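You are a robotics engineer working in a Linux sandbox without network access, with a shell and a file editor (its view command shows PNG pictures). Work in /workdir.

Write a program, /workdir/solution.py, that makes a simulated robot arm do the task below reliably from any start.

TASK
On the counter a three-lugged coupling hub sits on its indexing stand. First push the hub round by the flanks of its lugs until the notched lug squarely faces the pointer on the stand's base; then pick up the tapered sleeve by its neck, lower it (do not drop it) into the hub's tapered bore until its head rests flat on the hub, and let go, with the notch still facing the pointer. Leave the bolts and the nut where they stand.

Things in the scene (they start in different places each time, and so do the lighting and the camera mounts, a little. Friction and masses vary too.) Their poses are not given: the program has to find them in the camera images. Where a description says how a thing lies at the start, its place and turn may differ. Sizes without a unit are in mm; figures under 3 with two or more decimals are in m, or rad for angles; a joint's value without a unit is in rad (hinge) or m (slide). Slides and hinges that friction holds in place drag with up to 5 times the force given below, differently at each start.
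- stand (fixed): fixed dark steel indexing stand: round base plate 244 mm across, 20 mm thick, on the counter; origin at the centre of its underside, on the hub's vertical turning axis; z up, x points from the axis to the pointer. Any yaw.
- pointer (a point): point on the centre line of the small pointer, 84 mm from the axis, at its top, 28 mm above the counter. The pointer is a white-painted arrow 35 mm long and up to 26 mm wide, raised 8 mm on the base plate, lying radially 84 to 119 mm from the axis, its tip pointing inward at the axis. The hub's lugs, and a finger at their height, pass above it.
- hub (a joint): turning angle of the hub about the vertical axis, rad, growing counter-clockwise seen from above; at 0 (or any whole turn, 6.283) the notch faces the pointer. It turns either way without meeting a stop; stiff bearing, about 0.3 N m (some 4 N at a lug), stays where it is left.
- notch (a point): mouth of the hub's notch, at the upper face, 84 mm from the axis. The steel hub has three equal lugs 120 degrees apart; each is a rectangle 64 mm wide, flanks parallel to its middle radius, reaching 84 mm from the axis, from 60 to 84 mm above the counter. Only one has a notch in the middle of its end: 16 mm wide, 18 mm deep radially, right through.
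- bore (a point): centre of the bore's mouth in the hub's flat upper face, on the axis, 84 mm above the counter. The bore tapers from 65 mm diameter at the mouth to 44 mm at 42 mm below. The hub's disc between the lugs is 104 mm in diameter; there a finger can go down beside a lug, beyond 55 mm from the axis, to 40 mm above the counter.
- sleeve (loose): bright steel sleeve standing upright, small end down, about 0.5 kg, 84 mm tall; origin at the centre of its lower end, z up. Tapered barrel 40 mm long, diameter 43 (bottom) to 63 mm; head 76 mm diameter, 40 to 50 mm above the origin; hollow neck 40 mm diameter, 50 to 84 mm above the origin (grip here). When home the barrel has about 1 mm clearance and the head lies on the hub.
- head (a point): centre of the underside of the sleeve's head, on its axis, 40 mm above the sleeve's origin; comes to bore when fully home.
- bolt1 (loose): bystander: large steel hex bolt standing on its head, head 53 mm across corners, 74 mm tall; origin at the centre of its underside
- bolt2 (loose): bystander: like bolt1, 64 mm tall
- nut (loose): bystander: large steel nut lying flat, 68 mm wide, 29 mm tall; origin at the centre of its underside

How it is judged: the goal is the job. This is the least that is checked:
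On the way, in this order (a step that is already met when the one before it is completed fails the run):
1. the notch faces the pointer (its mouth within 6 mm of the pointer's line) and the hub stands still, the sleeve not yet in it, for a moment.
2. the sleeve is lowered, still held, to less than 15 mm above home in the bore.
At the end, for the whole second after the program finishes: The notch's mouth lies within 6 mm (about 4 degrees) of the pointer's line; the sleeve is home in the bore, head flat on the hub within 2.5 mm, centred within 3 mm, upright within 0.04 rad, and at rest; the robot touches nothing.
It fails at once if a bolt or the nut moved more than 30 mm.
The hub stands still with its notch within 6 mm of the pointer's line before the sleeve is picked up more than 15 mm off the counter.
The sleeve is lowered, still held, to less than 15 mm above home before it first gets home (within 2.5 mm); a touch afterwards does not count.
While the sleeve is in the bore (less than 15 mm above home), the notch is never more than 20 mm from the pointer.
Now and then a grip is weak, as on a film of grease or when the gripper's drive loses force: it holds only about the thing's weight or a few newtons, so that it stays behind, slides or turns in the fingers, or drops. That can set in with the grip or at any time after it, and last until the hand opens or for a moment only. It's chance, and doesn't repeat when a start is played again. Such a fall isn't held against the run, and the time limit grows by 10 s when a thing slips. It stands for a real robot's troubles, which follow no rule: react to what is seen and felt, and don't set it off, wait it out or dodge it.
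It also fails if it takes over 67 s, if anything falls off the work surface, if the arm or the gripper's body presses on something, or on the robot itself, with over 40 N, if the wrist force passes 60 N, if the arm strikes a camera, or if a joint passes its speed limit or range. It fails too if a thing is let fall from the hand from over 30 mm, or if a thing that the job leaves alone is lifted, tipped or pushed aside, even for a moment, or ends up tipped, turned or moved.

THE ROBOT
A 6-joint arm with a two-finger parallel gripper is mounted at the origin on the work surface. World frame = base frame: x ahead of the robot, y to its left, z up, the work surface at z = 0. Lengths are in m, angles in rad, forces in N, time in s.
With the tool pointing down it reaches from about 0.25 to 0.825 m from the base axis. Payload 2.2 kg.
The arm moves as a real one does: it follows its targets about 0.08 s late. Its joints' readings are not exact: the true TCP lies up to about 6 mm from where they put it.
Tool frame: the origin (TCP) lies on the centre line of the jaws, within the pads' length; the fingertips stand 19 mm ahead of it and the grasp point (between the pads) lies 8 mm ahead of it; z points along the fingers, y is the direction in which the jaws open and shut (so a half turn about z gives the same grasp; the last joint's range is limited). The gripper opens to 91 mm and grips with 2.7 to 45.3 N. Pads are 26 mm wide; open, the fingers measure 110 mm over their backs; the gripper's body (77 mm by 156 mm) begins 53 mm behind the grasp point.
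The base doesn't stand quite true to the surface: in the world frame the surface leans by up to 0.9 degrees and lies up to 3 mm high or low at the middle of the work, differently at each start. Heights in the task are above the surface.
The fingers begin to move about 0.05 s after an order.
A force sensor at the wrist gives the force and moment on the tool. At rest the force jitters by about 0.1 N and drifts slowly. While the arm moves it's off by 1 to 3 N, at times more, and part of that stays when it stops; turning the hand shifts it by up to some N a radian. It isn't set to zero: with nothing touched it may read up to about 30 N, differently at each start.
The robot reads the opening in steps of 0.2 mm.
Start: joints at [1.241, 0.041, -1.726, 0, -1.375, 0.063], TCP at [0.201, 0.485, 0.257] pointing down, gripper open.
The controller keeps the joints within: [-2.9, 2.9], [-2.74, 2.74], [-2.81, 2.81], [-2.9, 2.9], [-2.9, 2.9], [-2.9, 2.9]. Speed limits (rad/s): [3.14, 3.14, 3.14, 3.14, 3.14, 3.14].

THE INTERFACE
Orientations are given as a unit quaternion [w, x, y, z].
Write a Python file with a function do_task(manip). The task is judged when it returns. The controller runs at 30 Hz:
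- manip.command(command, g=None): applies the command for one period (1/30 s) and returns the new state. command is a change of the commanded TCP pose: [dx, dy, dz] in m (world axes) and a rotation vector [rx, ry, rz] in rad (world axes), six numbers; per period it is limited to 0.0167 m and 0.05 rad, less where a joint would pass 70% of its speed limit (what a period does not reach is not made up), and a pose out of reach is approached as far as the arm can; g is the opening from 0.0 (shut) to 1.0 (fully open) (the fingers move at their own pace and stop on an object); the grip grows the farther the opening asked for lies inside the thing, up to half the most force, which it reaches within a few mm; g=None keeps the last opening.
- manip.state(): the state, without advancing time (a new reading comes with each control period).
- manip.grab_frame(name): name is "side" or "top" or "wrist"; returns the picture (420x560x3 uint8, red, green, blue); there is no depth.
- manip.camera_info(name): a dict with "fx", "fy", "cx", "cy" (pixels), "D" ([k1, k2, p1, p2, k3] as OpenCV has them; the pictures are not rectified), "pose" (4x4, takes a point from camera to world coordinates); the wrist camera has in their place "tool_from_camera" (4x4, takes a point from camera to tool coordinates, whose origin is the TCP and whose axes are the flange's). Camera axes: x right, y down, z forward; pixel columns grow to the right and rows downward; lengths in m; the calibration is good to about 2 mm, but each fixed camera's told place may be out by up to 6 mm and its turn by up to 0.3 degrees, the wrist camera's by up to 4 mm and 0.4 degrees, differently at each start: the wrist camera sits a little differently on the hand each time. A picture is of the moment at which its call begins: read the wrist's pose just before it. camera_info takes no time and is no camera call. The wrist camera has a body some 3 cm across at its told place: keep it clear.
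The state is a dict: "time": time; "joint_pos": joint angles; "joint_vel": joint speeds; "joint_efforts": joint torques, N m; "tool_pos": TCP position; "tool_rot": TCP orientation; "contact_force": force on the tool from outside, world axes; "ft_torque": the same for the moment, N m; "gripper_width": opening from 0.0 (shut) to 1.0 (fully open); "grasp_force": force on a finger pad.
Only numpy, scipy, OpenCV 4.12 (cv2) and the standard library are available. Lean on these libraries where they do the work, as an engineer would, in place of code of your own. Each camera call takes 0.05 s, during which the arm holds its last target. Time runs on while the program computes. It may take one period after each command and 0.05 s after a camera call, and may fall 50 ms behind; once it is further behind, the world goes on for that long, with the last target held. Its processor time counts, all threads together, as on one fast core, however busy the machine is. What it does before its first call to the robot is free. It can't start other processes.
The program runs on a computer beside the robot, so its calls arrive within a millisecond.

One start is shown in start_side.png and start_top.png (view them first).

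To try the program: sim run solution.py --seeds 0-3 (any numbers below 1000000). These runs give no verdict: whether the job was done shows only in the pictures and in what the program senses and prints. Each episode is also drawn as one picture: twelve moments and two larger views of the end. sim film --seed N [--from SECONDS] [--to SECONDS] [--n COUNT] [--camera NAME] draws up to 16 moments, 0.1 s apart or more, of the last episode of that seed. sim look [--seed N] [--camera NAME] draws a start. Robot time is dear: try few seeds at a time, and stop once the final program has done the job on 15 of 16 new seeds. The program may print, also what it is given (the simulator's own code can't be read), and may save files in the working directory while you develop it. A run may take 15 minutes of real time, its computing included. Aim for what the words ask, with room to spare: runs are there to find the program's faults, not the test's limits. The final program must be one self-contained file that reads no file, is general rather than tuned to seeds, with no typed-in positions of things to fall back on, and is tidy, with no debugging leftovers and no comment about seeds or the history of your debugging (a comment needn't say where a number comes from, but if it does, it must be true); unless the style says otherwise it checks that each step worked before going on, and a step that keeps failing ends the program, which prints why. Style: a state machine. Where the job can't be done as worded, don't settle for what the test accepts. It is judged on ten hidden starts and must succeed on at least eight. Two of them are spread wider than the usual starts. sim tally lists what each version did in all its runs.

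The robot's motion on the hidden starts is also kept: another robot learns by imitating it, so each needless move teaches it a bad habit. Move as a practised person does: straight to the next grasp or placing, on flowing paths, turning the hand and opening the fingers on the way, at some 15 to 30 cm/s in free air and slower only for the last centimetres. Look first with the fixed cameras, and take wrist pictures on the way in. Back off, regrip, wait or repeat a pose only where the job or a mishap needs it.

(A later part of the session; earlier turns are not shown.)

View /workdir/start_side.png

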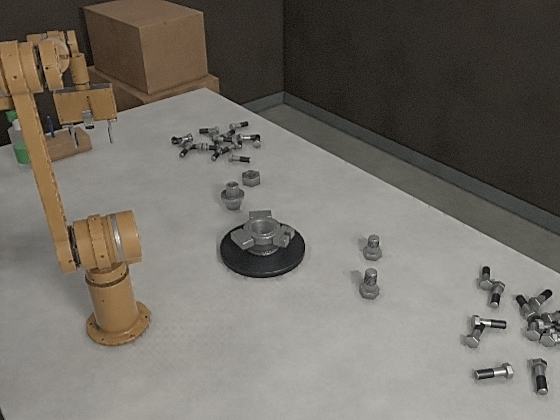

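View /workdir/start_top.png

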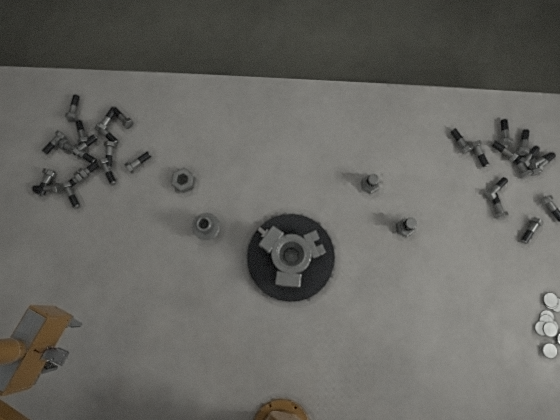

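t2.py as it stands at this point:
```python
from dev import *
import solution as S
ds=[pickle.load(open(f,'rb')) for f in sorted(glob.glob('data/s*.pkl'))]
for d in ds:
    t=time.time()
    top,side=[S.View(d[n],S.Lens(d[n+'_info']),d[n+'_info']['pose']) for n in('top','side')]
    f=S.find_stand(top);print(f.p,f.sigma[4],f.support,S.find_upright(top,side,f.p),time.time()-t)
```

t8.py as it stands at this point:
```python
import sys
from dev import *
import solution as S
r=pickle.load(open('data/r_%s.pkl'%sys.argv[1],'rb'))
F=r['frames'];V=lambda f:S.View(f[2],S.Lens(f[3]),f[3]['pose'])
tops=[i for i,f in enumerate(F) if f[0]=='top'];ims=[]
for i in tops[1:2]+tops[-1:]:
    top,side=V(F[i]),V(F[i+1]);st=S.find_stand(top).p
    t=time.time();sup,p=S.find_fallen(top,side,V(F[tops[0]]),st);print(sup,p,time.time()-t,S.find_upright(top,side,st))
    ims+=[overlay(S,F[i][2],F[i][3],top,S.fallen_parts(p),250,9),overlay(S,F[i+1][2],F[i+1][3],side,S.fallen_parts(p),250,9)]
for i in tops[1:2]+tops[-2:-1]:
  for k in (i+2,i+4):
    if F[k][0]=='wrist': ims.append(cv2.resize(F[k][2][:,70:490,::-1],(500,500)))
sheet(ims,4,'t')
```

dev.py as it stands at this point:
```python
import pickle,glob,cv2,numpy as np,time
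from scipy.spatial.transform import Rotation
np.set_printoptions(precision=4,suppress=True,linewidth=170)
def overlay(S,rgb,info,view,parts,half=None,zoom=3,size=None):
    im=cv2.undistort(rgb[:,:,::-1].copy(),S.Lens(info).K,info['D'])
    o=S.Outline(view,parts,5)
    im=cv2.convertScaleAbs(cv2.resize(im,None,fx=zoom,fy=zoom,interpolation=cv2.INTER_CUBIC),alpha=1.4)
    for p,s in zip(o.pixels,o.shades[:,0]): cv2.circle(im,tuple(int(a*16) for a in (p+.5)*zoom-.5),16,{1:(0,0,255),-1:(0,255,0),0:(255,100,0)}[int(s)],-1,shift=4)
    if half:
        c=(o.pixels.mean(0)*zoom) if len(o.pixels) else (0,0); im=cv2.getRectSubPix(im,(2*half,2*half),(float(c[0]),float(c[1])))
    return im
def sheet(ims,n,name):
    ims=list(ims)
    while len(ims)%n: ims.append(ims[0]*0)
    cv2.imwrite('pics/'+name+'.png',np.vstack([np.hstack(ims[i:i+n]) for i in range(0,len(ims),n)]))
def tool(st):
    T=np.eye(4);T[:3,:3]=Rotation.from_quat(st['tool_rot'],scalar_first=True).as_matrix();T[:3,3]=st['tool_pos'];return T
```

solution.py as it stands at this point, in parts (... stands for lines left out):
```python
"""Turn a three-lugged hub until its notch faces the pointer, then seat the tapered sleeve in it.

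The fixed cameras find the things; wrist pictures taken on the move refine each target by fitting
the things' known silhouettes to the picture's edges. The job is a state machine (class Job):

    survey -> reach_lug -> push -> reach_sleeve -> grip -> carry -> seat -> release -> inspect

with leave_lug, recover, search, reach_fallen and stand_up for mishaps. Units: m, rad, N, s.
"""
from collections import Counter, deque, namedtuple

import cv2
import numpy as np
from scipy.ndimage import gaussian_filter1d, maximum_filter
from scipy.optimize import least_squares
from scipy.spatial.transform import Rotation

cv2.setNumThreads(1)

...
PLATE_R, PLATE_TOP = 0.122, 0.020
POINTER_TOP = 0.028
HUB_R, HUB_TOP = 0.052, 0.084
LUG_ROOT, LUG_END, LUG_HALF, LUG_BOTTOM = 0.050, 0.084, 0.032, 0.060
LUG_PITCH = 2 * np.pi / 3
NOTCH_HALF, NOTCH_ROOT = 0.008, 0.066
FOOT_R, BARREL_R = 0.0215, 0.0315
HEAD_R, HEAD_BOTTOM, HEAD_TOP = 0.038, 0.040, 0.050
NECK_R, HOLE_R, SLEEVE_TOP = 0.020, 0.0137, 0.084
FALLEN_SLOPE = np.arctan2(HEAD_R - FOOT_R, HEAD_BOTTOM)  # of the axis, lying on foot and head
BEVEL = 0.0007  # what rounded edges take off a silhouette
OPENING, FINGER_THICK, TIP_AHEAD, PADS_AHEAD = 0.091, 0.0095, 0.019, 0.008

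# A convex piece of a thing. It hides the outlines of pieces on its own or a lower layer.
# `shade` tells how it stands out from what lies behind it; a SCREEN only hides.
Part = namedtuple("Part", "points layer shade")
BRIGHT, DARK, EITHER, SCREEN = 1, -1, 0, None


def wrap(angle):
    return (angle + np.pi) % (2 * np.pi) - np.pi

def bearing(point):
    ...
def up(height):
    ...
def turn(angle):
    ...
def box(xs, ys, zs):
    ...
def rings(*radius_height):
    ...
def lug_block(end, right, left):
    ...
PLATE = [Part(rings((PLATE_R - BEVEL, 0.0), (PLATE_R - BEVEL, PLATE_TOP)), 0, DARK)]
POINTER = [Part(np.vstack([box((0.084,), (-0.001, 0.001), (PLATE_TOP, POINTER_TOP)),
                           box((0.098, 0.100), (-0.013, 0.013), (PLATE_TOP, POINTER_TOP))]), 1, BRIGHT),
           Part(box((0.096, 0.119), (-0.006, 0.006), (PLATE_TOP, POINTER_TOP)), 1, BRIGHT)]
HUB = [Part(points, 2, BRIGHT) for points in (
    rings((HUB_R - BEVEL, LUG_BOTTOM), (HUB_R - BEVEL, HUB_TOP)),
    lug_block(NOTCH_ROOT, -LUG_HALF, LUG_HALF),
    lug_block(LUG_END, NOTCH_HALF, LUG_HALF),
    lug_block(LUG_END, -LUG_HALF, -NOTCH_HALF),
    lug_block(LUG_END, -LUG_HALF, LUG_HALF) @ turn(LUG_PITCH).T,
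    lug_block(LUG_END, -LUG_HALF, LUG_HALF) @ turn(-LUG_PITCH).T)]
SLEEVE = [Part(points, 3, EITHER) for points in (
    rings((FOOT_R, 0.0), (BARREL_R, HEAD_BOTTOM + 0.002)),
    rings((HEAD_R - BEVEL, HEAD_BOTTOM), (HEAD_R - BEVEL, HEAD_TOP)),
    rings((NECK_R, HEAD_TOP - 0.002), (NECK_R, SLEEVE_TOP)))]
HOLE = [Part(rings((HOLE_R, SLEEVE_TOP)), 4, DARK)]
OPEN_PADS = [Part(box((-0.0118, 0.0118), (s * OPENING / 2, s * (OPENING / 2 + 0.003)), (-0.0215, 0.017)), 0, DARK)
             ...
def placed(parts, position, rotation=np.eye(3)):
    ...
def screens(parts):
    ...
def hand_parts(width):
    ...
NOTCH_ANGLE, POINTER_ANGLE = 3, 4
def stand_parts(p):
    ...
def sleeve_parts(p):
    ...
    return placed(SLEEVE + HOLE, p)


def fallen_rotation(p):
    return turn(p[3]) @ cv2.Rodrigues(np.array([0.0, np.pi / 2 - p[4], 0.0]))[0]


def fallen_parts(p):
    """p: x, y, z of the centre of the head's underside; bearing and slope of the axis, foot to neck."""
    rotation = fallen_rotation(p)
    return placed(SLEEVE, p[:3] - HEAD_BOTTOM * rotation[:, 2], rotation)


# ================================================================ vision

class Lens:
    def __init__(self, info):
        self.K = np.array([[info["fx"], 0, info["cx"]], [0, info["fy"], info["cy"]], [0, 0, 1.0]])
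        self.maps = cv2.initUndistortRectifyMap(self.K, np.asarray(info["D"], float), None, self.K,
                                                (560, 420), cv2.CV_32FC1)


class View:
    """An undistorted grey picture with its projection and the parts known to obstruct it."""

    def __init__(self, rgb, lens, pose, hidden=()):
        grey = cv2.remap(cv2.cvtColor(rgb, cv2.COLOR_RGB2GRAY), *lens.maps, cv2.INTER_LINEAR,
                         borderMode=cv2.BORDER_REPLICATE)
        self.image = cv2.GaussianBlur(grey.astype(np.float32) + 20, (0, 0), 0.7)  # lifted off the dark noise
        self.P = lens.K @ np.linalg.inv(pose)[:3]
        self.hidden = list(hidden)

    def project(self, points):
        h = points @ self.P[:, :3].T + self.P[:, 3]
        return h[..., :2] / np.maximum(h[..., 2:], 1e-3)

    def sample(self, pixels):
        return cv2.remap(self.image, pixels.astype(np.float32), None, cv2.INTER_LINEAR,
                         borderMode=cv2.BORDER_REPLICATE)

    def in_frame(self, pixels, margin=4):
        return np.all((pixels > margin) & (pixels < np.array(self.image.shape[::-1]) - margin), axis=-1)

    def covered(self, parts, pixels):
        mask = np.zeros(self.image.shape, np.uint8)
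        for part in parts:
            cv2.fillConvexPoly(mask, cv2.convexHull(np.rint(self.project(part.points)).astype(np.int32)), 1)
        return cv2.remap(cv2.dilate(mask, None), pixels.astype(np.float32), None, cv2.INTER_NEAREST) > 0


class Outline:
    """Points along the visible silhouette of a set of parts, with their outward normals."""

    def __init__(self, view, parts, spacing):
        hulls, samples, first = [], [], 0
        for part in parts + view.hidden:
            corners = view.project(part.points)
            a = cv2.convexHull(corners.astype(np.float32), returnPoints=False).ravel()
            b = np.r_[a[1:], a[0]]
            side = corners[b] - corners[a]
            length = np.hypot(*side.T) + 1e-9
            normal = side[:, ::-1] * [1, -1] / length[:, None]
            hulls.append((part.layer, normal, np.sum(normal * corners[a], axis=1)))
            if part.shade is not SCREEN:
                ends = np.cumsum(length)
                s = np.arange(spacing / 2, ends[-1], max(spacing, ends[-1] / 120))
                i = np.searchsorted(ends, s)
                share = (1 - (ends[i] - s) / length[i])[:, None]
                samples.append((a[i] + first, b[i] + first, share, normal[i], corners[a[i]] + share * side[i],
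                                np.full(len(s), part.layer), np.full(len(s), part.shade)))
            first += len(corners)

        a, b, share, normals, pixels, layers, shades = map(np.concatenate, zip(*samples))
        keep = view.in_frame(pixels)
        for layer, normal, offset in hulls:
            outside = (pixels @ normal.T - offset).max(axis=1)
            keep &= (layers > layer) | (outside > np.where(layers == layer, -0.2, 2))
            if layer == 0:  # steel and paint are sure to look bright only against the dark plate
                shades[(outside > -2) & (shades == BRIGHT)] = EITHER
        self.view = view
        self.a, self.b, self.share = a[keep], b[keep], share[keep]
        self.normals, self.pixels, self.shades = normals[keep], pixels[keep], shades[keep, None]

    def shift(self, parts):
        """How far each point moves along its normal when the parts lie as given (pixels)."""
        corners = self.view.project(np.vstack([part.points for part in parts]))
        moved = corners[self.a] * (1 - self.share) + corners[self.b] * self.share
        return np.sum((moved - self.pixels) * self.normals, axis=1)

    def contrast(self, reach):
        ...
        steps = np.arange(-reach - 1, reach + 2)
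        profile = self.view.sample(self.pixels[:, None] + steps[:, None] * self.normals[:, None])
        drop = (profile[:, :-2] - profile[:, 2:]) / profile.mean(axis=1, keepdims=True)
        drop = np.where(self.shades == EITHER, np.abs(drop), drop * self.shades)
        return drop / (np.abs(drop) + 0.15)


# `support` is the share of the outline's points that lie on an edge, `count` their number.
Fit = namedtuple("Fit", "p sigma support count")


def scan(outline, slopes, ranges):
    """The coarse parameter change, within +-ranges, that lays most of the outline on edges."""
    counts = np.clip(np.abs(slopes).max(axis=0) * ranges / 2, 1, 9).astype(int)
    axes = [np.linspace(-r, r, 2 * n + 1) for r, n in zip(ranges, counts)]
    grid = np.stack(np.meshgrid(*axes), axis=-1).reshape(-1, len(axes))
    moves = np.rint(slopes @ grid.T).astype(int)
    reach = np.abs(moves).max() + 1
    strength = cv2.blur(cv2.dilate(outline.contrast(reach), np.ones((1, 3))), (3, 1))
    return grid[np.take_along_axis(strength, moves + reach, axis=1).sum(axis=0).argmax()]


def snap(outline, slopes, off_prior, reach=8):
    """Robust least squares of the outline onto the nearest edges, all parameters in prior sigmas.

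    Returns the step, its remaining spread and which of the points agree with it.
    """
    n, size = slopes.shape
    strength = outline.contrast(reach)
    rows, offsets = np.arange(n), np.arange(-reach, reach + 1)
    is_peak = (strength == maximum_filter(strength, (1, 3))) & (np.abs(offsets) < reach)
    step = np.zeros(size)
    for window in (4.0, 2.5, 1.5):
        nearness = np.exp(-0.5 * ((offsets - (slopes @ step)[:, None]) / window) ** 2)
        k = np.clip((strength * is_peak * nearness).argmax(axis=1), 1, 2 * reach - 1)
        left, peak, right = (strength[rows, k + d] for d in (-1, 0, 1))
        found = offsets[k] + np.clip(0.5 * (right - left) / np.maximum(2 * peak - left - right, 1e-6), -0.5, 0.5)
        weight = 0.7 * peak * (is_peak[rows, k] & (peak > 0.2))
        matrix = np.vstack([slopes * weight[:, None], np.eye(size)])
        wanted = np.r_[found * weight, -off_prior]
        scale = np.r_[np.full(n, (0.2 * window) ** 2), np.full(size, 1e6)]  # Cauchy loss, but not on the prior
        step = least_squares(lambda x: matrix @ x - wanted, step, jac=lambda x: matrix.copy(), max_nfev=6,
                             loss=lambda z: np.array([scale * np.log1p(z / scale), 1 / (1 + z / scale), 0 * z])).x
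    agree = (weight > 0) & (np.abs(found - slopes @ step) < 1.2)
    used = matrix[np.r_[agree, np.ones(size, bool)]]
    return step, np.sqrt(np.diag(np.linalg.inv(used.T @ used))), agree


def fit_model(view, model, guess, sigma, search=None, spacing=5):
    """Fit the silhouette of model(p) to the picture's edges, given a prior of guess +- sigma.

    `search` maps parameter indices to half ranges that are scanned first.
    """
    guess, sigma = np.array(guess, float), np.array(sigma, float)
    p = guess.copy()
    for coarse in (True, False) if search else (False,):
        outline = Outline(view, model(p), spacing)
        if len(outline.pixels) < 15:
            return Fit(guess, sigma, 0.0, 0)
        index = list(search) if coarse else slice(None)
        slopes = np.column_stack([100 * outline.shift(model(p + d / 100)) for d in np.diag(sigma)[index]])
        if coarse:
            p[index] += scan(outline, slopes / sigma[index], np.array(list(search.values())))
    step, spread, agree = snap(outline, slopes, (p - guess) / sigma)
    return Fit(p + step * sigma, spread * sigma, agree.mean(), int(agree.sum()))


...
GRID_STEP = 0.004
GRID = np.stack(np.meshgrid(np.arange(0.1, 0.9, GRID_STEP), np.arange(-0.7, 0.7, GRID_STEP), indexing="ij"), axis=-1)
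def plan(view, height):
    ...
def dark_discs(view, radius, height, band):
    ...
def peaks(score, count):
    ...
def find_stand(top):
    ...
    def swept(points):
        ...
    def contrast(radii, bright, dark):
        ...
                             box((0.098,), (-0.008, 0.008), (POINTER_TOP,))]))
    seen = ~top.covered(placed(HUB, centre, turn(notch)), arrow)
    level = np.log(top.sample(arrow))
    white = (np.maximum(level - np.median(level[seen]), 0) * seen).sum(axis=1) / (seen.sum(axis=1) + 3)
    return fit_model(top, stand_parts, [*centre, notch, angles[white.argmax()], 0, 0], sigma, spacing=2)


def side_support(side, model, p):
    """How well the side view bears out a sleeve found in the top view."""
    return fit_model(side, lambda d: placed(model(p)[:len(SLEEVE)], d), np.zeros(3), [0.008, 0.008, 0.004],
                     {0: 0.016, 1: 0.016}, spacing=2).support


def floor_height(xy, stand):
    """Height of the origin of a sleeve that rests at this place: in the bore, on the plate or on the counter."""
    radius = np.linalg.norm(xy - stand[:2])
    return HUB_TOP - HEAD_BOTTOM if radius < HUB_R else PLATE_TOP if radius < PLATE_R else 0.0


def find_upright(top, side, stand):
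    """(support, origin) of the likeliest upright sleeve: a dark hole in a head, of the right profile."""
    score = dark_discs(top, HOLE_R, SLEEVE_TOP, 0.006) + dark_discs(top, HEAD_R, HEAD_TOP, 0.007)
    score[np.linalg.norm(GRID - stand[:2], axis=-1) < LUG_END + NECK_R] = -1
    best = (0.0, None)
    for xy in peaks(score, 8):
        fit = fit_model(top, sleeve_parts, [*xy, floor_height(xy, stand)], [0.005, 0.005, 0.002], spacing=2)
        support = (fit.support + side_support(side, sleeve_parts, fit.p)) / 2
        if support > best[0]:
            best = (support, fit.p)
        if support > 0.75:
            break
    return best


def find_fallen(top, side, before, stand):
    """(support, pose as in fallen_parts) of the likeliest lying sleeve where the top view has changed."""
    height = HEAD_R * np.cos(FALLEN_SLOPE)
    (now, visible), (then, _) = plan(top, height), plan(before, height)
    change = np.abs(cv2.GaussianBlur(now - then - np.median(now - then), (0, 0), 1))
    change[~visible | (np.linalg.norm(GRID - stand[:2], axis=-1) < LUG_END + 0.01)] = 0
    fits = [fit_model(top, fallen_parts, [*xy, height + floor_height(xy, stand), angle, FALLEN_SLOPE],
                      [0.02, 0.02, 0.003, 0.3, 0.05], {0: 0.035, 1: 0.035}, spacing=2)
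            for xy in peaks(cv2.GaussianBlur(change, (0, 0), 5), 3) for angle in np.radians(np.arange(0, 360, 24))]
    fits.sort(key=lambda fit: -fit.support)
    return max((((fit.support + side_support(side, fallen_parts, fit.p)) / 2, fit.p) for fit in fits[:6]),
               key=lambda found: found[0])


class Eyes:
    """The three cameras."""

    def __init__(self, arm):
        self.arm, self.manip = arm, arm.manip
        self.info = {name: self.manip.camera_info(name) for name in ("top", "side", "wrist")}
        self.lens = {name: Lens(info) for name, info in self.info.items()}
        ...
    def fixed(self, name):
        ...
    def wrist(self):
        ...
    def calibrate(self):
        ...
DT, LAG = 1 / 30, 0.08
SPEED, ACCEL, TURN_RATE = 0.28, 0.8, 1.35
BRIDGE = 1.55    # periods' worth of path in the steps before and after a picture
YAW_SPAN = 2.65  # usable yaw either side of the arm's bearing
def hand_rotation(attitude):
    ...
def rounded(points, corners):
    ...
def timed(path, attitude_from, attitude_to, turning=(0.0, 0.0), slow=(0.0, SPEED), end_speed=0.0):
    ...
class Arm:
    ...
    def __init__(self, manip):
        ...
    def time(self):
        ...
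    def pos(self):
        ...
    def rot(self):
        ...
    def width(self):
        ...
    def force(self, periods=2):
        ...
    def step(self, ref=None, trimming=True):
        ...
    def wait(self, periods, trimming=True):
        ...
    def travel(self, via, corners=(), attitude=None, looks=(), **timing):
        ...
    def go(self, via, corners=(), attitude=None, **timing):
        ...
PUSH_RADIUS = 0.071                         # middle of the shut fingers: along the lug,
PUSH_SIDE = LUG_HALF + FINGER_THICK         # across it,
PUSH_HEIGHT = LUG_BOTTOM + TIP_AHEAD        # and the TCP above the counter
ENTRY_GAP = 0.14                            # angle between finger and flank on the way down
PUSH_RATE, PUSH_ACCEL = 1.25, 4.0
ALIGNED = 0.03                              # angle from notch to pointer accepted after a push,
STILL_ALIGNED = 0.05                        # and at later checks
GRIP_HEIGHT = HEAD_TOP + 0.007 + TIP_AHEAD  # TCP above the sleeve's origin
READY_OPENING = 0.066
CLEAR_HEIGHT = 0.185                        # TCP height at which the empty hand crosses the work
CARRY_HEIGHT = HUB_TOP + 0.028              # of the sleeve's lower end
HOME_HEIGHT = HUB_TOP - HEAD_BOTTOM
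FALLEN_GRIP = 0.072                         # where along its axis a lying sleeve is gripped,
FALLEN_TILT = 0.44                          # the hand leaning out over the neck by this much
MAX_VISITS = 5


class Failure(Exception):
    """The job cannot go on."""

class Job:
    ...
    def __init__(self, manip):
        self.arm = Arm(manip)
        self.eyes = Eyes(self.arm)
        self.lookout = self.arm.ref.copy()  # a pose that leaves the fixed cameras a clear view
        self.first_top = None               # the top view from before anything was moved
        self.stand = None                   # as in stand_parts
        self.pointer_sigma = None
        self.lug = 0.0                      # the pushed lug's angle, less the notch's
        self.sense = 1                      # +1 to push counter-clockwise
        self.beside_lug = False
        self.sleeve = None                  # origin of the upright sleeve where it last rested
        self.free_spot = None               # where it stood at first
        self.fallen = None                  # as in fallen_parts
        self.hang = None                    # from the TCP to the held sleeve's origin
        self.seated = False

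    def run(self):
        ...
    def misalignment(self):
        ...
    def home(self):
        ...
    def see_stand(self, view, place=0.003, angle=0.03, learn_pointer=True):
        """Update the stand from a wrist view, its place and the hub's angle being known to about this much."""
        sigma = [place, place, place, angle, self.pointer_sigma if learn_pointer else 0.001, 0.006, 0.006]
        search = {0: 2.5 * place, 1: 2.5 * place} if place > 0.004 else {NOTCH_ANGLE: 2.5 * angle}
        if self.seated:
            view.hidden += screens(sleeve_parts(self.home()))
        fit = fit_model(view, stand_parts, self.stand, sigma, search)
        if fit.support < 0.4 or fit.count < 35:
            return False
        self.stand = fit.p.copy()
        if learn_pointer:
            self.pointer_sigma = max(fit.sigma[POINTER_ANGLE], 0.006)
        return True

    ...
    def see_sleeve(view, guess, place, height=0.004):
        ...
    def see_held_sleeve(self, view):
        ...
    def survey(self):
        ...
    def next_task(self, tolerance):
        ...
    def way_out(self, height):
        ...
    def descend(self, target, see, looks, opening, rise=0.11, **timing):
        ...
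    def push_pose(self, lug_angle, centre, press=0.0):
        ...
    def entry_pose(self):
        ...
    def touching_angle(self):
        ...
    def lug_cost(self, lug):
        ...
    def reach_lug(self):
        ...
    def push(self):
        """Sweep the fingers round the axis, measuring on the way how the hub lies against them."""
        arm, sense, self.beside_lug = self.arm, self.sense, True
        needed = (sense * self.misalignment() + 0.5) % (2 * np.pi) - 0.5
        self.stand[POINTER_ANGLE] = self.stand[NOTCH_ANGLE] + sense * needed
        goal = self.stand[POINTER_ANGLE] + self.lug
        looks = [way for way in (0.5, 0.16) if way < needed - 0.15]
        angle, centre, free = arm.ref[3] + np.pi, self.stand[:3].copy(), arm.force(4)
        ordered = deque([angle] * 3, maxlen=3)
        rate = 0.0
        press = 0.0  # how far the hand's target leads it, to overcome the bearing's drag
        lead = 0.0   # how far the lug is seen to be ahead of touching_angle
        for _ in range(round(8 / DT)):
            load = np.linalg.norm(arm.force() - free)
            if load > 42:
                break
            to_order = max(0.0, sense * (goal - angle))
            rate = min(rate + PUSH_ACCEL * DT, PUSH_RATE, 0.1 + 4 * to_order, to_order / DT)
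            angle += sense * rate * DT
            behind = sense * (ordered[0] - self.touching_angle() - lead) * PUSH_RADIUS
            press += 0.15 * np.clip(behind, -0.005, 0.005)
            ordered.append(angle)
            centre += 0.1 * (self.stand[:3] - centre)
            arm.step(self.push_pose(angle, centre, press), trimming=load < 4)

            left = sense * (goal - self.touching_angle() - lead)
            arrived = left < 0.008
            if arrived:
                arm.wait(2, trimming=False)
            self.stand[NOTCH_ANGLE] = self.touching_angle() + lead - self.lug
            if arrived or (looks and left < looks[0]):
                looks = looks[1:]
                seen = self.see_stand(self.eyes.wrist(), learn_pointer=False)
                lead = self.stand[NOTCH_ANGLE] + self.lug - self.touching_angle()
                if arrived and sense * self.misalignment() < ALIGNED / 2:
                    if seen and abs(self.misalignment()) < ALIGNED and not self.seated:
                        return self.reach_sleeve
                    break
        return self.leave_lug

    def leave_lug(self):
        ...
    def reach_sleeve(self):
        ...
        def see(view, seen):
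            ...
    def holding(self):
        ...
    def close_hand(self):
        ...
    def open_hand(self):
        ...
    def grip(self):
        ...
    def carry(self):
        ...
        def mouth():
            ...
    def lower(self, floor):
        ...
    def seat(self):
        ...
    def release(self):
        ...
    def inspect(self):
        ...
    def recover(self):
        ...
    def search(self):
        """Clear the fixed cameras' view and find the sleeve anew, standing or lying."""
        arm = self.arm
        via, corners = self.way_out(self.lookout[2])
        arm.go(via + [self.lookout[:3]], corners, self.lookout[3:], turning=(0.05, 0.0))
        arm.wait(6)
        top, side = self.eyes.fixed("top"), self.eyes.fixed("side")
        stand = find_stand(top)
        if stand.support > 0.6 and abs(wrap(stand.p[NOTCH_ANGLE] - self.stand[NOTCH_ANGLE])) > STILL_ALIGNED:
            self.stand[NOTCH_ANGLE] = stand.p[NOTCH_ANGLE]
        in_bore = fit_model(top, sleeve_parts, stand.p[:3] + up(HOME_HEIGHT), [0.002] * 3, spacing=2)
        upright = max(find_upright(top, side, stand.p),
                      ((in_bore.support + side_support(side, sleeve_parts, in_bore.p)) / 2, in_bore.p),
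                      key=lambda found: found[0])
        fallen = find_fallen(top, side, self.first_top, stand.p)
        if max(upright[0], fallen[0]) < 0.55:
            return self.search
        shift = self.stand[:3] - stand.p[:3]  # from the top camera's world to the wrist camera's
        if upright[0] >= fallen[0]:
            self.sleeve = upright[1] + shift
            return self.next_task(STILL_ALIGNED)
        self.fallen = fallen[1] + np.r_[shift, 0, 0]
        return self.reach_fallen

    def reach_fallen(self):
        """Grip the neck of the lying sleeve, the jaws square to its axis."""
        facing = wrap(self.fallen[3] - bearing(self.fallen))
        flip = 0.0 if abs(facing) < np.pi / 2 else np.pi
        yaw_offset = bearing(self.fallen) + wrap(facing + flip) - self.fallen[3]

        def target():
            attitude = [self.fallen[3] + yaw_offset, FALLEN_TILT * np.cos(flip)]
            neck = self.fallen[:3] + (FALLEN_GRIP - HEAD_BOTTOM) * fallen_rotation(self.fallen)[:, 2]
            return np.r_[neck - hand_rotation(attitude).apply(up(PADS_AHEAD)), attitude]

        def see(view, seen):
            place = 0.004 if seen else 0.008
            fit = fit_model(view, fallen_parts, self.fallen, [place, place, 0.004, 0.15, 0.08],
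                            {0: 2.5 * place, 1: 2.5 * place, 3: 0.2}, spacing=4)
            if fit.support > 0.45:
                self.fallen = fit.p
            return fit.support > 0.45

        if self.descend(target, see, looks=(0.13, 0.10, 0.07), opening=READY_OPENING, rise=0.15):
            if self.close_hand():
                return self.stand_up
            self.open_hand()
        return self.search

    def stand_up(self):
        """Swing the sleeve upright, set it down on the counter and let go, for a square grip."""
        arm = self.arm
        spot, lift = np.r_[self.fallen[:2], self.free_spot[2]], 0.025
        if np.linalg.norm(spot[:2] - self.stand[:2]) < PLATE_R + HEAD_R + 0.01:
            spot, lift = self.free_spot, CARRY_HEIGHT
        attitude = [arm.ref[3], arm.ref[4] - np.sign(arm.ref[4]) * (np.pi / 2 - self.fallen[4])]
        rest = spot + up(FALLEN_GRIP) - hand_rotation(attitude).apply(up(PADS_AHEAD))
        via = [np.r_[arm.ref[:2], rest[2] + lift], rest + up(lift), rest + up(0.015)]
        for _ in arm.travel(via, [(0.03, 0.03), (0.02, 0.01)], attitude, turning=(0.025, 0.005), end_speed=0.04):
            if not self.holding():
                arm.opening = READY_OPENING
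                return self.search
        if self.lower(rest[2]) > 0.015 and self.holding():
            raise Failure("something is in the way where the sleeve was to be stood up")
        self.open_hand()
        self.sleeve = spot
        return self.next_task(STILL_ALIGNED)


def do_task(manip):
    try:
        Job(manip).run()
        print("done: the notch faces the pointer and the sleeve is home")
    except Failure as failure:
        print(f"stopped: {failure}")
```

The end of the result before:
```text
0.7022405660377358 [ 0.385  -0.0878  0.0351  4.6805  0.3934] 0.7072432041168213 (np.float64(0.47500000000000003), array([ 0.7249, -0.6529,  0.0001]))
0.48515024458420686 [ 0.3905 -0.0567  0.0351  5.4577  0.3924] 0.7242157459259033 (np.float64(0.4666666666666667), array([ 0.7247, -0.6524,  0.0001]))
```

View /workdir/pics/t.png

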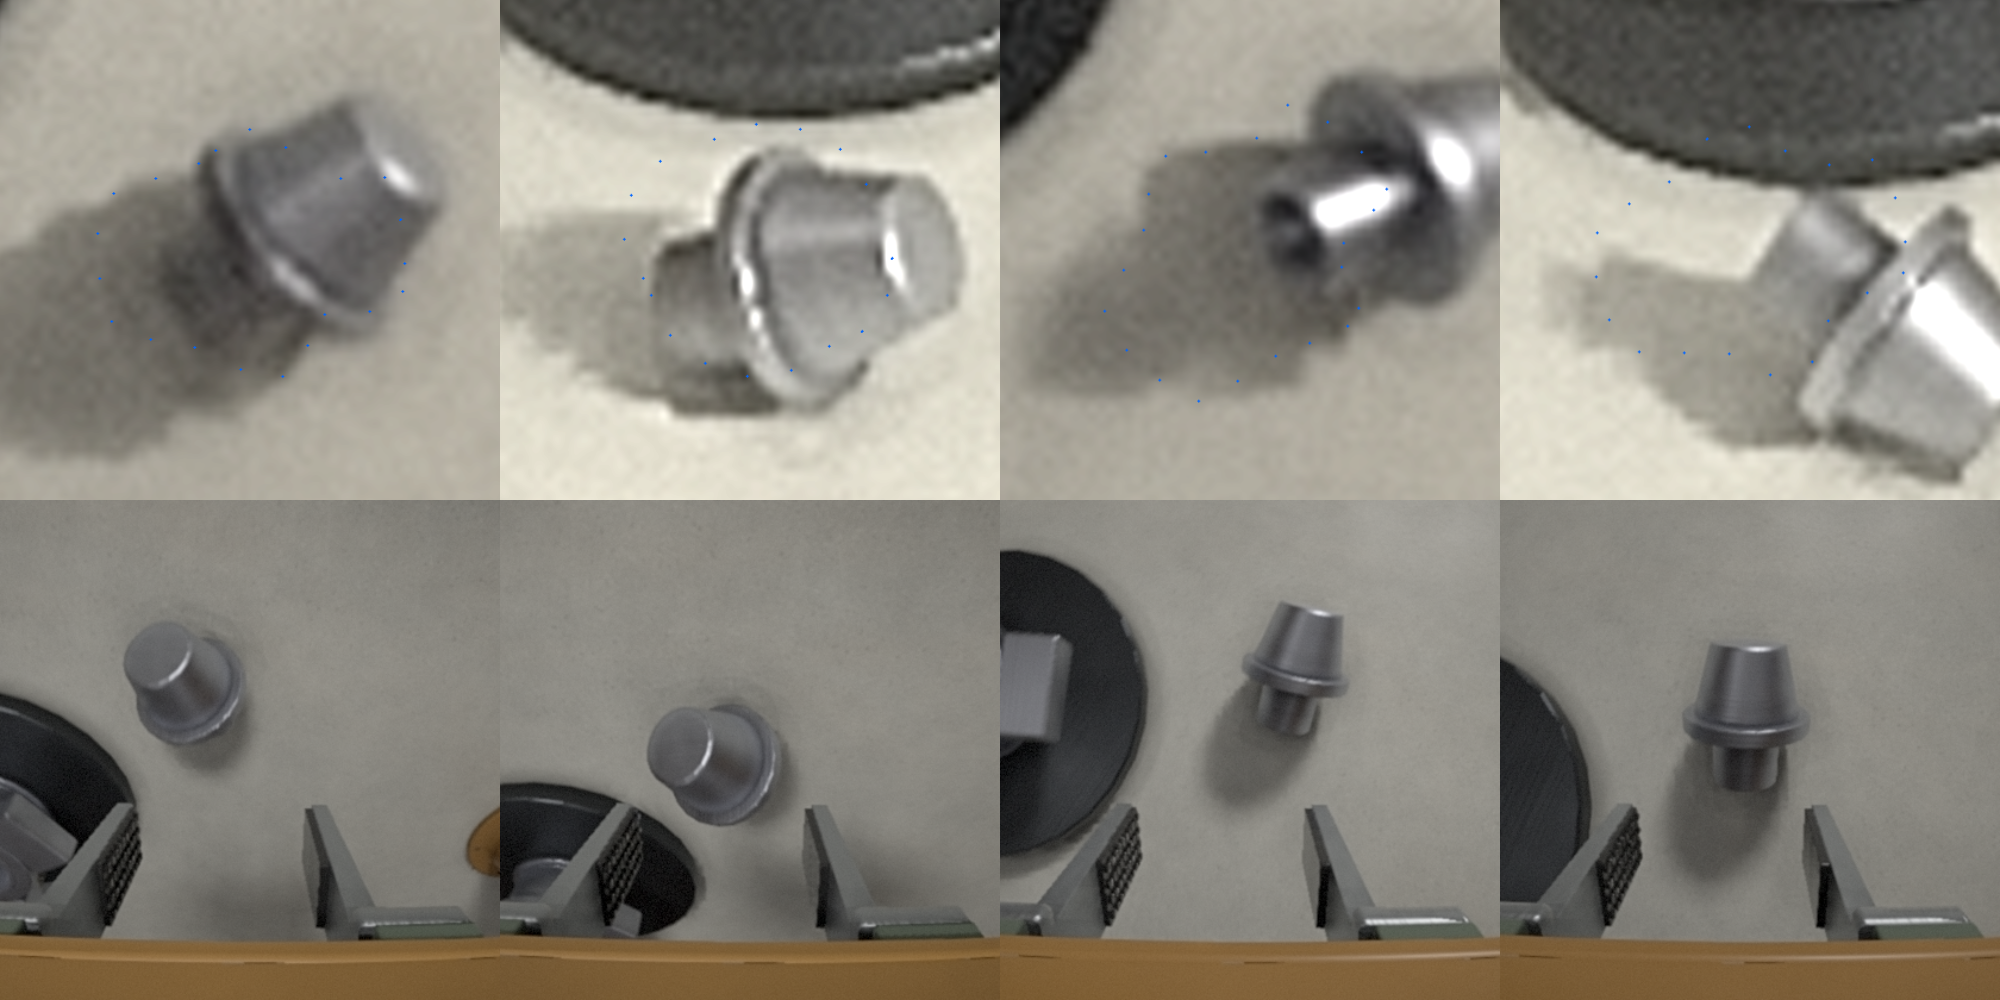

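```bash
cd /workdir; cat > ed.py <<'E'
s=open('solution.py').read()
def rep(a,b):
    global s
    assert s.count(a)==1,(s.count(a),a)
    s=s.replace(a,b)
def between(a,b,new):
    global s
    i=s.index(a);j=s.index(b,i);s=s[:i]+new+s[j:]
def save(): open('solution.py','w').write(s)
E
python3 - <<'E'
import ed
from ed import *
rep('''FALLEN_SLOPE = np.arctan2(HEAD_R - FOOT_R, HEAD_BOTTOM)  # of the axis, lying on foot and head
''','''NECK_UP = np.arctan2(HEAD_R - FOOT_R, HEAD_BOTTOM)              # slope of the axis, lying on foot and head,
NECK_DOWN = np.arctan2(NECK_R - HEAD_R, SLEEVE_TOP - HEAD_TOP)  # and on head and neck
''')
rep('''def fallen_parts(p):''','''def resting_height(slope):
    """Height of the centre of the head's underside when the sleeve lies or stands with its axis at a slope."""
    rims = ((FOOT_R, 0.0), (HEAD_R, HEAD_BOTTOM), (HEAD_R, HEAD_TOP), (NECK_R, SLEEVE_TOP))
    return max(r * np.cos(slope) + (HEAD_BOTTOM - z) * np.sin(slope) for r, z in rims)


def fallen_parts(p):''')
between("    def __init__(self, view, parts, spacing):","        for part in parts + view.hidden",'''    def __init__(self, view, model, p, spacing):
        parts = model(p)
        hulls, samples, first = [], [], 0
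''')
rep('"""Points along the visible silhouette of a set of parts, with their outward normals."""','"""Points along the visible silhouette of the parts model(p), with their outward normals."""')
rep("        self.view = view\n","        self.view, self.model, self.p = view, model, p\n")
between("    def shift(self, parts):","# `support` is",'''    def motion(self, index, delta=1e-4):
        """How the points move in the picture per unit change of one parameter."""
        parts = self.model(self.p + delta * (np.arange(len(self.p)) == index))
        corners = self.view.project(np.vstack([part.points for part in parts]))
        return (corners[self.a] * (1 - self.share) + corners[self.b] * self.share - self.pixels) / delta

    def strength(self, drop):
        """Edge strength, -1..1, from the relative drop in brightness outwards (one row per point)."""
        drop = np.where(self.shades == EITHER, np.abs(drop), drop * self.shades)
        return drop / (np.abs(drop) + 0.15)

    def profiles(self, reach):
        """Edge strength from -reach to +reach pixels along each normal."""
        steps = np.arange(-reach - 1, reach + 2)
        level = self.view.sample(self.pixels[:, None] + steps[:, None] * self.normals[:, None])
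        return self.strength((level[:, :-2] - level[:, 2:]) / level.mean(axis=1, keepdims=True))


''')
rep("self.shades = normals[keep], pixels[keep], shades[keep, None]","self.shades = normals[keep], pixels[keep], shades[keep, None].astype(np.float32)")
between("def scan(","def snap(",'''def scan(view, model, p, ranges, spacing):
    """(score, parameters) that lay the outline best on edges, on a coarse grid about p.

    `ranges` maps parameter indices to the half ranges scanned.
    """
    outline = Outline(view, model, p, spacing)
    if len(outline.pixels) < 10:
        return 0.0, p
    motions = np.array([outline.motion(i) * r for i, r in ranges.items()], np.float32)
    counts = np.maximum(np.linalg.norm(motions, axis=2).mean(axis=1) / 2.5, 1)
    counts = np.ceil(counts * min(1, (1500 / np.prod(2 * counts + 1)) ** (1 / len(counts)))).astype(int)
    grid = np.array(np.meshgrid(*[np.linspace(-1, 1, 2 * n + 1) for n in counts]), np.float32).reshape(len(counts), -1)
    pixels = grid.T @ motions.transpose(1, 0, 2)
    inner, outer = (view.sample(pixels + (outline.pixels + d * outline.normals).astype(np.float32)[:, None])
                    for d in (-1.5, 1.5))
    score = outline.strength(2 * (inner - outer) / (inner + outer)).mean(axis=0)
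    best = p.copy()
    best[list(ranges)] += grid[:, score.argmax()] * list(ranges.values())
    return score.max(), best


''')
rep("outline.contrast(reach)","outline.profiles(reach)")
between("    p = guess.copy()\n    for coarse","    step, spread, agree",'''    p = scan(view, model, guess, search, 1.5 * spacing)[1] if search else guess
    outline = Outline(view, model, p, spacing)
    if len(outline.pixels) < 15:
        return Fit(guess, sigma, 0.0, 0)
    slopes = np.column_stack([np.sum(outline.motion(i) * outline.normals, axis=1) for i in range(len(p))]) * sigma
''')
rep("return cv2.remap(self.image, pixels.astype(np.float32), None","return cv2.remap(self.image, np.asarray(pixels, np.float32), None")
between("def side_support","def floor_height",'''def sleeve_support(top, side, guess):
    """(support, origin) of an upright sleeve near the guess, judged by both fixed cameras."""
    above = fit_model(top, sleeve_parts, guess, [0.005, 0.005, 0.002], spacing=2)
    aside = fit_model(side, lambda p: placed(SLEEVE, p), above.p, [0.008, 0.008, 0.004],
                      {0: 0.018, 1: 0.018}, spacing=2)
    return (above.support + aside.support) / 2, above.p


''')
between("        fit = fit_model(top, sleeve_parts, [*xy","    return best\n",'''        best = max(best, sleeve_support(top, side, [*xy, floor_height(xy, stand)]), key=itemgetter(0))
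        if best[0] > 0.75:
            break
''')
rep("import cv2\n","from operator import itemgetter\n\nimport cv2\n")
rep("namedtuple\n\nfrom operator","namedtuple\nfrom operator")
between("def find_fallen","class Eyes",'''def find_newcomer(top, before, stand):
    """Where the top view has most darkened on the counter, or brightened on the plate."""
    (now, visible), (then, _) = plan(top, HEAD_R), plan(before, HEAD_R)
    radius = np.linalg.norm(GRID - stand[:2], axis=-1)
    change = (now - then - np.median(now - then)) * np.where(radius < PLATE_R, 1, -1)
    change[~visible | (radius < LUG_END + 0.01)] = 0
    return peaks(cv2.GaussianBlur(np.maximum(change, 0), (0, 0), 6), 1)[0]


def find_fallen(view, xy, stand):
    """Fit (as in fallen_parts) of a sleeve lying somewhere about xy, in a wrist view."""
    floor = stand[2] + (PLATE_TOP if np.linalg.norm(xy - stand[:2]) < PLATE_R else 0.0)
    guesses = [scan(view, fallen_parts, np.array([*xy, floor + resting_height(slope), angle, slope]),
                    {0: 0.045, 1: 0.045}, spacing=5)
               for slope in (NECK_UP, NECK_DOWN) for angle in np.radians(np.arange(0, 360, 12))]
    guesses.sort(key=itemgetter(0), reverse=True)
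    return max((fit_fallen(view, p) for _, p in guesses[:6]), key=lambda fit: fit.support)


def fit_fallen(view, guess):
    return fit_model(view, fallen_parts, guess, [0.005, 0.005, 0.006, 0.1, 0.08], {0: 0.01, 1: 0.01, 3: 0.15}, spacing=4)


''')
rep("search = {0: 2.5 * place, 1: 2.5 * place} if place > 0.004 else {NOTCH_ANGLE: 2.5 * angle}","search = {0: 2.2 * place, 1: 2.2 * place, NOTCH_ANGLE: 1.5 * angle}")
rep("for way in (0.5, 0.16) if way < needed - 0.15","for way in (0.5, 0.2, 0.07) if way < needed - 0.05")
rep("FALLEN_TILT = 0.44 ","FALLEN_TILT = 0.5  ")
rep("        self.fallen = None                  # as in fallen_parts\n","        self.sighting = None                # roughly where a dropped sleeve lies\n        self.fallen = None                  # its pose, as in fallen_parts\n")
rep("search, reach_fallen and stand_up for mishaps. Units","search, examine, reach_fallen and stand_up for mishaps.\nUnits")
between("        in_bore = fit_model","def do_task",'''        shift = self.stand[:3] - stand.p[:3]  # from the top camera's world to the wrist camera's
        support, origin = max(find_upright(top, side, stand.p), sleeve_support(top, side, stand.p[:3] + up(HOME_HEIGHT)),
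                              key=itemgetter(0))
        if support > 0.68:
            self.sleeve = origin + shift
            return self.next_task(STILL_ALIGNED)
        self.sighting = find_newcomer(top, self.first_top, stand.p) + shift[:2]
        return self.examine

    def examine(self):
        """Find out from close above how the dropped sleeve lies."""
        yaw = bearing(self.sighting)
        self.arm.go([np.r_[self.sighting, 0.21] - turn(yaw) @ [0.04, 0, 0]], attitude=[yaw, 0.0])
        self.arm.wait(3)
        fit = find_fallen(self.eyes.wrist(), self.sighting, self.stand)
        if fit.support < 0.55:
            return self.search
        self.fallen = fit.p
        return self.reach_fallen

    @staticmethod
    def neck_pose(fallen, attitude):
        """The hand's pose with its pads about the neck of a sleeve that lies as given."""
        neck = fallen[:3] + (FALLEN_GRIP - HEAD_BOTTOM) * fallen_rotation(fallen)[:, 2]
        return np.r_[neck - hand_rotation(attitude).apply(up(PADS_AHEAD)), attitude]

    def reach_fallen(self):
        """Grip the neck of the lying sleeve, the jaws square to its axis."""
        facing = wrap(self.fallen[3] - bearing(self.fallen))
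        flip = 0.0 if abs(facing) < np.pi / 2 else np.pi
        yaw_offset = bearing(self.fallen) + wrap(facing + flip) - self.fallen[3]

        def target():
            return self.neck_pose(self.fallen, [self.fallen[3] + yaw_offset, FALLEN_TILT * np.cos(flip)])

        def see(view, _seen):
            fit = fit_fallen(view, self.fallen)
            if fit.support > 0.5:
                self.fallen = fit.p
            return fit.support > 0.5

        if self.descend(target, see, looks=(0.10, 0.07), opening=READY_OPENING, rise=0.13):
            if self.close_hand():
                return self.stand_up
            self.open_hand()
        return self.search

    def stand_up(self):
        """Swing the sleeve upright and set it down for a square grip; from neck down this takes two goes."""
        arm = self.arm
        slope = np.pi / 2 if self.fallen[4] > 0 else NECK_UP
        spot, lift = np.r_[self.fallen[:2], self.fallen[2] - resting_height(self.fallen[4])], 0.025
        if np.linalg.norm(spot[:2] - self.stand[:2]) < PLATE_R + HEAD_R + 0.01:
            spot, lift = self.free_spot, CARRY_HEIGHT
        after = np.r_[spot + up(resting_height(slope)), self.fallen[3], slope]
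        rest = self.neck_pose(after, [arm.ref[3], arm.ref[4] - np.sign(arm.ref[4]) * (slope - self.fallen[4])])
        via = [np.r_[arm.ref[:2], rest[2] + lift], rest[:3] + up(lift), rest[:3] + up(0.012)]
        for _ in arm.travel(via, [(0.03, 0.03), (0.02, 0.01)], rest[3:], turning=(0.02, 0.005), end_speed=0.04):
            if not self.holding():
                arm.opening = READY_OPENING
                return self.search
        if self.lower(rest[2]) > 0.015 and self.holding():
            raise Failure("something is in the way where the sleeve was to be stood up")
        self.open_hand()
        if slope == NECK_UP:
            self.fallen = after
            return self.reach_fallen
        self.sleeve = spot
        return self.next_task(STILL_ALIGNED)


''')
save()
E
sed -i 's/o=S.Outline(view,parts,5)/o=S.Outline(view,lambda p:parts,0,5)/' dev.py
python3 t2.py | cut -c60-
cat > t8.py <<'E'
import sys
from dev import *
import solution as S
r=pickle.load(open('data/r_%s.pkl'%sys.argv[1],'rb'))
F=r['frames'];V=lambda f:S.View(f[2],S.Lens(f[3]),f[3]['pose'])
tops=[i for i,f in enumerate(F) if f[0]=='top'];ims=[]
for i in tops[1:]:
    top,side=V(F[i]),V(F[i+1]);st=S.find_stand(top).p
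    xy=S.find_newcomer(top,V(F[tops[0]]),st);print(xy,S.find_upright(top,side,st),S.sleeve_support(top,side,st[:3]+[0,0,.044]))
    for k,P,hid,parts,guess,f,dt in r['fits']:
      if k in (i+2,i+4) and F[k][0]=='wrist':
        v=S.View(F[k][2],S.Lens(F[k][3]),np.eye(4),[S.Part(*p) for p in hid]);v.P=P
        t=time.time();g=S.find_fallen(v,xy,st);print('   ',g.p,g.support,time.time()-t)
        ims.append(overlay(S,F[k][2],F[k][3],v,S.fallen_parts(g.p),200,3))
sheet(ims,4,'t')
E
python3 t8.py 16571855
cat > t9.py <<'E'
# replay wrist fits of recordings with the present code
import sys
from dev import *
import solution as S
for n in sys.argv[1:]:
  r=pickle.load(open('data/r_%s.pkl'%n,'rb'));out=[];first=True;firsts=True
  for k,P,hid,parts,guess,f,dt in [x for x in r['fits'] if r['frames'][x[0]][0]=='wrist'][1:]:
    nm,st,rgb,info=r['frames'][k];L=S.Lens(info);t=time.time()
    v=S.View(rgb,L,np.eye(4),[S.Part(*p) for p in hid]);v.P=P
    if len(guess)==7:
        pl=.008 if first else .003;first=False
        g=S.fit_model(v,S.stand_parts,guess,[pl]*3+[.03,.006,.006,.006],{0:2.2*pl,1:2.2*pl,3:.045});c='S'
    elif len(guess)==3:
        pl=.008 if firsts else .003;firsts=False
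        g=S.fit_model(v,S.sleeve_parts,guess,[pl,pl,.004],{0:2.5*pl,1:2.5*pl,2:.008},spacing=3);c='v'
    else: continue
    out.append('%s %.2f>%.2f d%.1f %dms'%(c,f[2],g.support,np.linalg.norm(g.p[:3]-f[0][:3])*1000,(time.time()-t)*1000))
  print(n,' | '.join(out))
E
python3 t9.py 16461090 16417333 16571855 15970586 16019630 16016814 16016058
```

View /workdir/pics/t.png

```text
390158226369 0.8754448398576512 (np.float64(0.9247009148486981), array([ 0.6661, -0.1595,  0.0001])) 0.2275545597076416
.01432722532563504 0.9110320284697508 (np.float64(0.9327683615819209), array([ 0.4751,  0.3596, -0.    ])) 0.1573958396911621
143786675104 0.9523809523809523 (np.float64(0.9326923076923077), array([ 0.5057, -0.2503, -0.    ])) 0.195814847946167
.015313621487094788 0.8880597014925373 (np.float64(0.9312179739850217), array([0.4849, 0.2797, 0.    ])) 0.1811356544494629
.01280847195465127 0.9484536082474226 (np.float64(0.913094051179794), array([ 0.482 , -0.1921, -0.    ])) 0.17381668090820312
.014508174276100405 0.8544776119402985 (np.float64(0.9015254237288135), array([ 0.4932, -0.1543, -0.    ])) 0.19717121124267578
414250997489 0.8850174216027874 (np.float64(0.8490740740740741), array([ 0.4309, -0.3168,  0.0001])) 0.22269177436828613
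.014984389623799062 0.8534798534798534 (np.float64(0.9365392195506503), array([0.5281, 0.3598, 0.    ])) 0.2026534080505371
[ 0.38 -0.08] (np.float64(0.4585004009623096), array([0.6534, 0.2605, 0.0001])) (np.float64(0.3232581967213115), array([0.5376, 0.0827, 0.0445]))
    [ 0.3968 -0.1051  0.0395  2.1698 -0.5201] 0.8823529411764706 0.8647096157073975
    [ 0.3963 -0.1043  0.0383  2.1955 -0.4892] 0.9222222222222223 0.8526380062103271
[ 0.38 -0.08] (np.float64(0.5067567567567568), array([0.7726, 0.6128, 0.0001])) (np.float64(0.3210382513661202), array([0.5366, 0.0833, 0.0444]))
    [ 0.3967 -0.1054  0.0399  2.1728 -0.5189] 0.8823529411764706 0.8298208713531494
    [ 0.3963 -0.1049  0.0389  2.1783 -0.5006] 0.9318181818181818 0.8245735168457031
[ 0.38 -0.08] (np.float64(0.4771142109851787), array([0.7727, 0.6125, 0.    ])) (np.float64(0.33242258652094714), array([0.5372, 0.0829, 0.0445]))
    [ 0.3967 -0.1053  0.0398  2.1737 -0.517 ] 0.8571428571428571 0.8022668361663818
    [ 0.3963 -0.1049  0.0389  2.1785 -0.5006] 0.9431818181818182 0.630000114440918
[ 0.38 -0.08] (np.float64(0.4771142109851787), array([0.7725, 0.6128, 0.0001])) (np.float64(0.37312158469945356), array([0.5356, 0.0836, 0.0446]))
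    [ 0.3974 -0.1005  0.0392  2.1825 -0.4434] 0.875 0.7946047782897949
    [ 0.398  -0.1006  0.0392  2.1859 -0.4856] 0.803921568627451 0.9778323173522949
[ 0.396 -0.08 ] (np.float64(0.4833333333333334), array([ 0.7247, -0.6524,  0.0001])) (np.float64(0.33811475409836067), array([0.538 , 0.0824, 0.0447]))
16461090 S 0.77>0.76 d0.1 73ms | S 0.78>0.77 d0.1 44ms | S 0.39>0.61 d0.4 66ms | S 0.31>0.53 d1.2 59ms | S 0.31>0.59 d2.3 51ms | S 0.70>0.77 d0.2 37ms | v 0.75>0.77 d0.4 32ms | v 0.84>0.85 d0.0 26ms | v 0.38>0.39 d1.0 34ms | v 0.70>0.69 d0.4 41ms | S 0.72>0.74 d0.0 37ms | v 0.80>0.80 d0.0 23ms | S 0.79>0.77 d0.1 34ms
16417333 S 0.77>0.77 d0.0 68ms | S 0.84>0.82 d0.1 38ms | S 0.68>0.69 d1.3 55ms | S 0.71>0.66 d1.1 58ms | S 0.66>0.70 d0.4 56ms | v 0.71>0.69 d0.1 36ms | v 0.81>0.80 d0.1 26ms | v 0.57>0.58 d0.1 35ms | S 0.72>0.72 d0.1 39ms | v 0.71>0.71 d0.0 25ms | S 0.77>0.79 d0.1 32ms | v 0.75>0.75 d0.1 23ms
16571855 S 0.77>0.75 d0.2 38ms | S 0.83>0.83 d0.0 33ms | S 0.61>0.58 d0.1 53ms | S 0.62>0.62 d0.0 57ms | S 0.65>0.65 d0.1 51ms | v 0.83>0.82 d0.6 28ms | v 0.72>0.72 d0.3 25ms
15970586 S 0.89>0.86 d2.2 48ms | S 0.89>0.88 d1.9 43ms | S 0.66>0.59 d1.3 49ms | S 0.75>0.72 d1.1 51ms | S 0.79>0.77 d1.1 50ms | v 0.77>0.79 d0.1 31ms | v 0.70>0.71 d0.6 26ms | v 0.60>0.55 d0.3 35ms | S 0.86>0.78 d1.7 37ms | v 0.80>0.79 d0.7 27ms | S 0.85>0.82 d1.8 38ms | v 0.79>0.79 d0.8 26ms
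16019630 S 0.72>0.74 d2.1 49ms | S 0.75>0.77 d1.9 37ms | S 0.59>0.68 d1.6 43ms | S 0.70>0.76 d0.9 43ms | S 0.72>0.72 d0.9 43ms | v 0.81>0.83 d0.8 29ms | v 0.82>0.84 d0.2 26ms | v 0.64>0.66 d0.5 34ms | S 0.76>0.74 d1.8 39ms | v 0.69>0.68 d0.9 26ms | S 0.82>0.81 d1.9 36ms | v 0.70>0.71 d0.6 26ms
16016814 S 0.82>0.78 d2.1 48ms | S 0.81>0.82 d1.9 39ms | S 0.66>0.62 d1.4 48ms | S 0.76>0.64 d0.9 50ms | S 0.79>0.76 d1.1 49ms | v 0.82>0.82 d0.9 32ms | v 0.76>0.77 d0.6 27ms | v 0.61>0.60 d0.4 32ms | S 0.82>0.78 d1.9 40ms | v 0.67>0.65 d0.7 28ms | S 0.80>0.81 d1.9 40ms | v 0.72>0.74 d0.8 28ms
16016058 S 0.79>0.66 d2.0 48ms | S 0.79>0.82 d1.9 37ms | S 0.60>0.62 d1.1 47ms | S 0.66>0.70 d1.4 46ms | S 0.78>0.74 d1.2 45ms | v 0.77>0.77 d1.0 39ms | v 0.76>0.76 d0.1 26ms | v 0.67>0.64 d0.3 29ms | S 0.79>0.75 d1.7 33ms | v 0.81>0.79 d0.7 26ms | S 0.79>0.75 d1.8 37ms | v 0.80>0.82 d0.9 27ms
```

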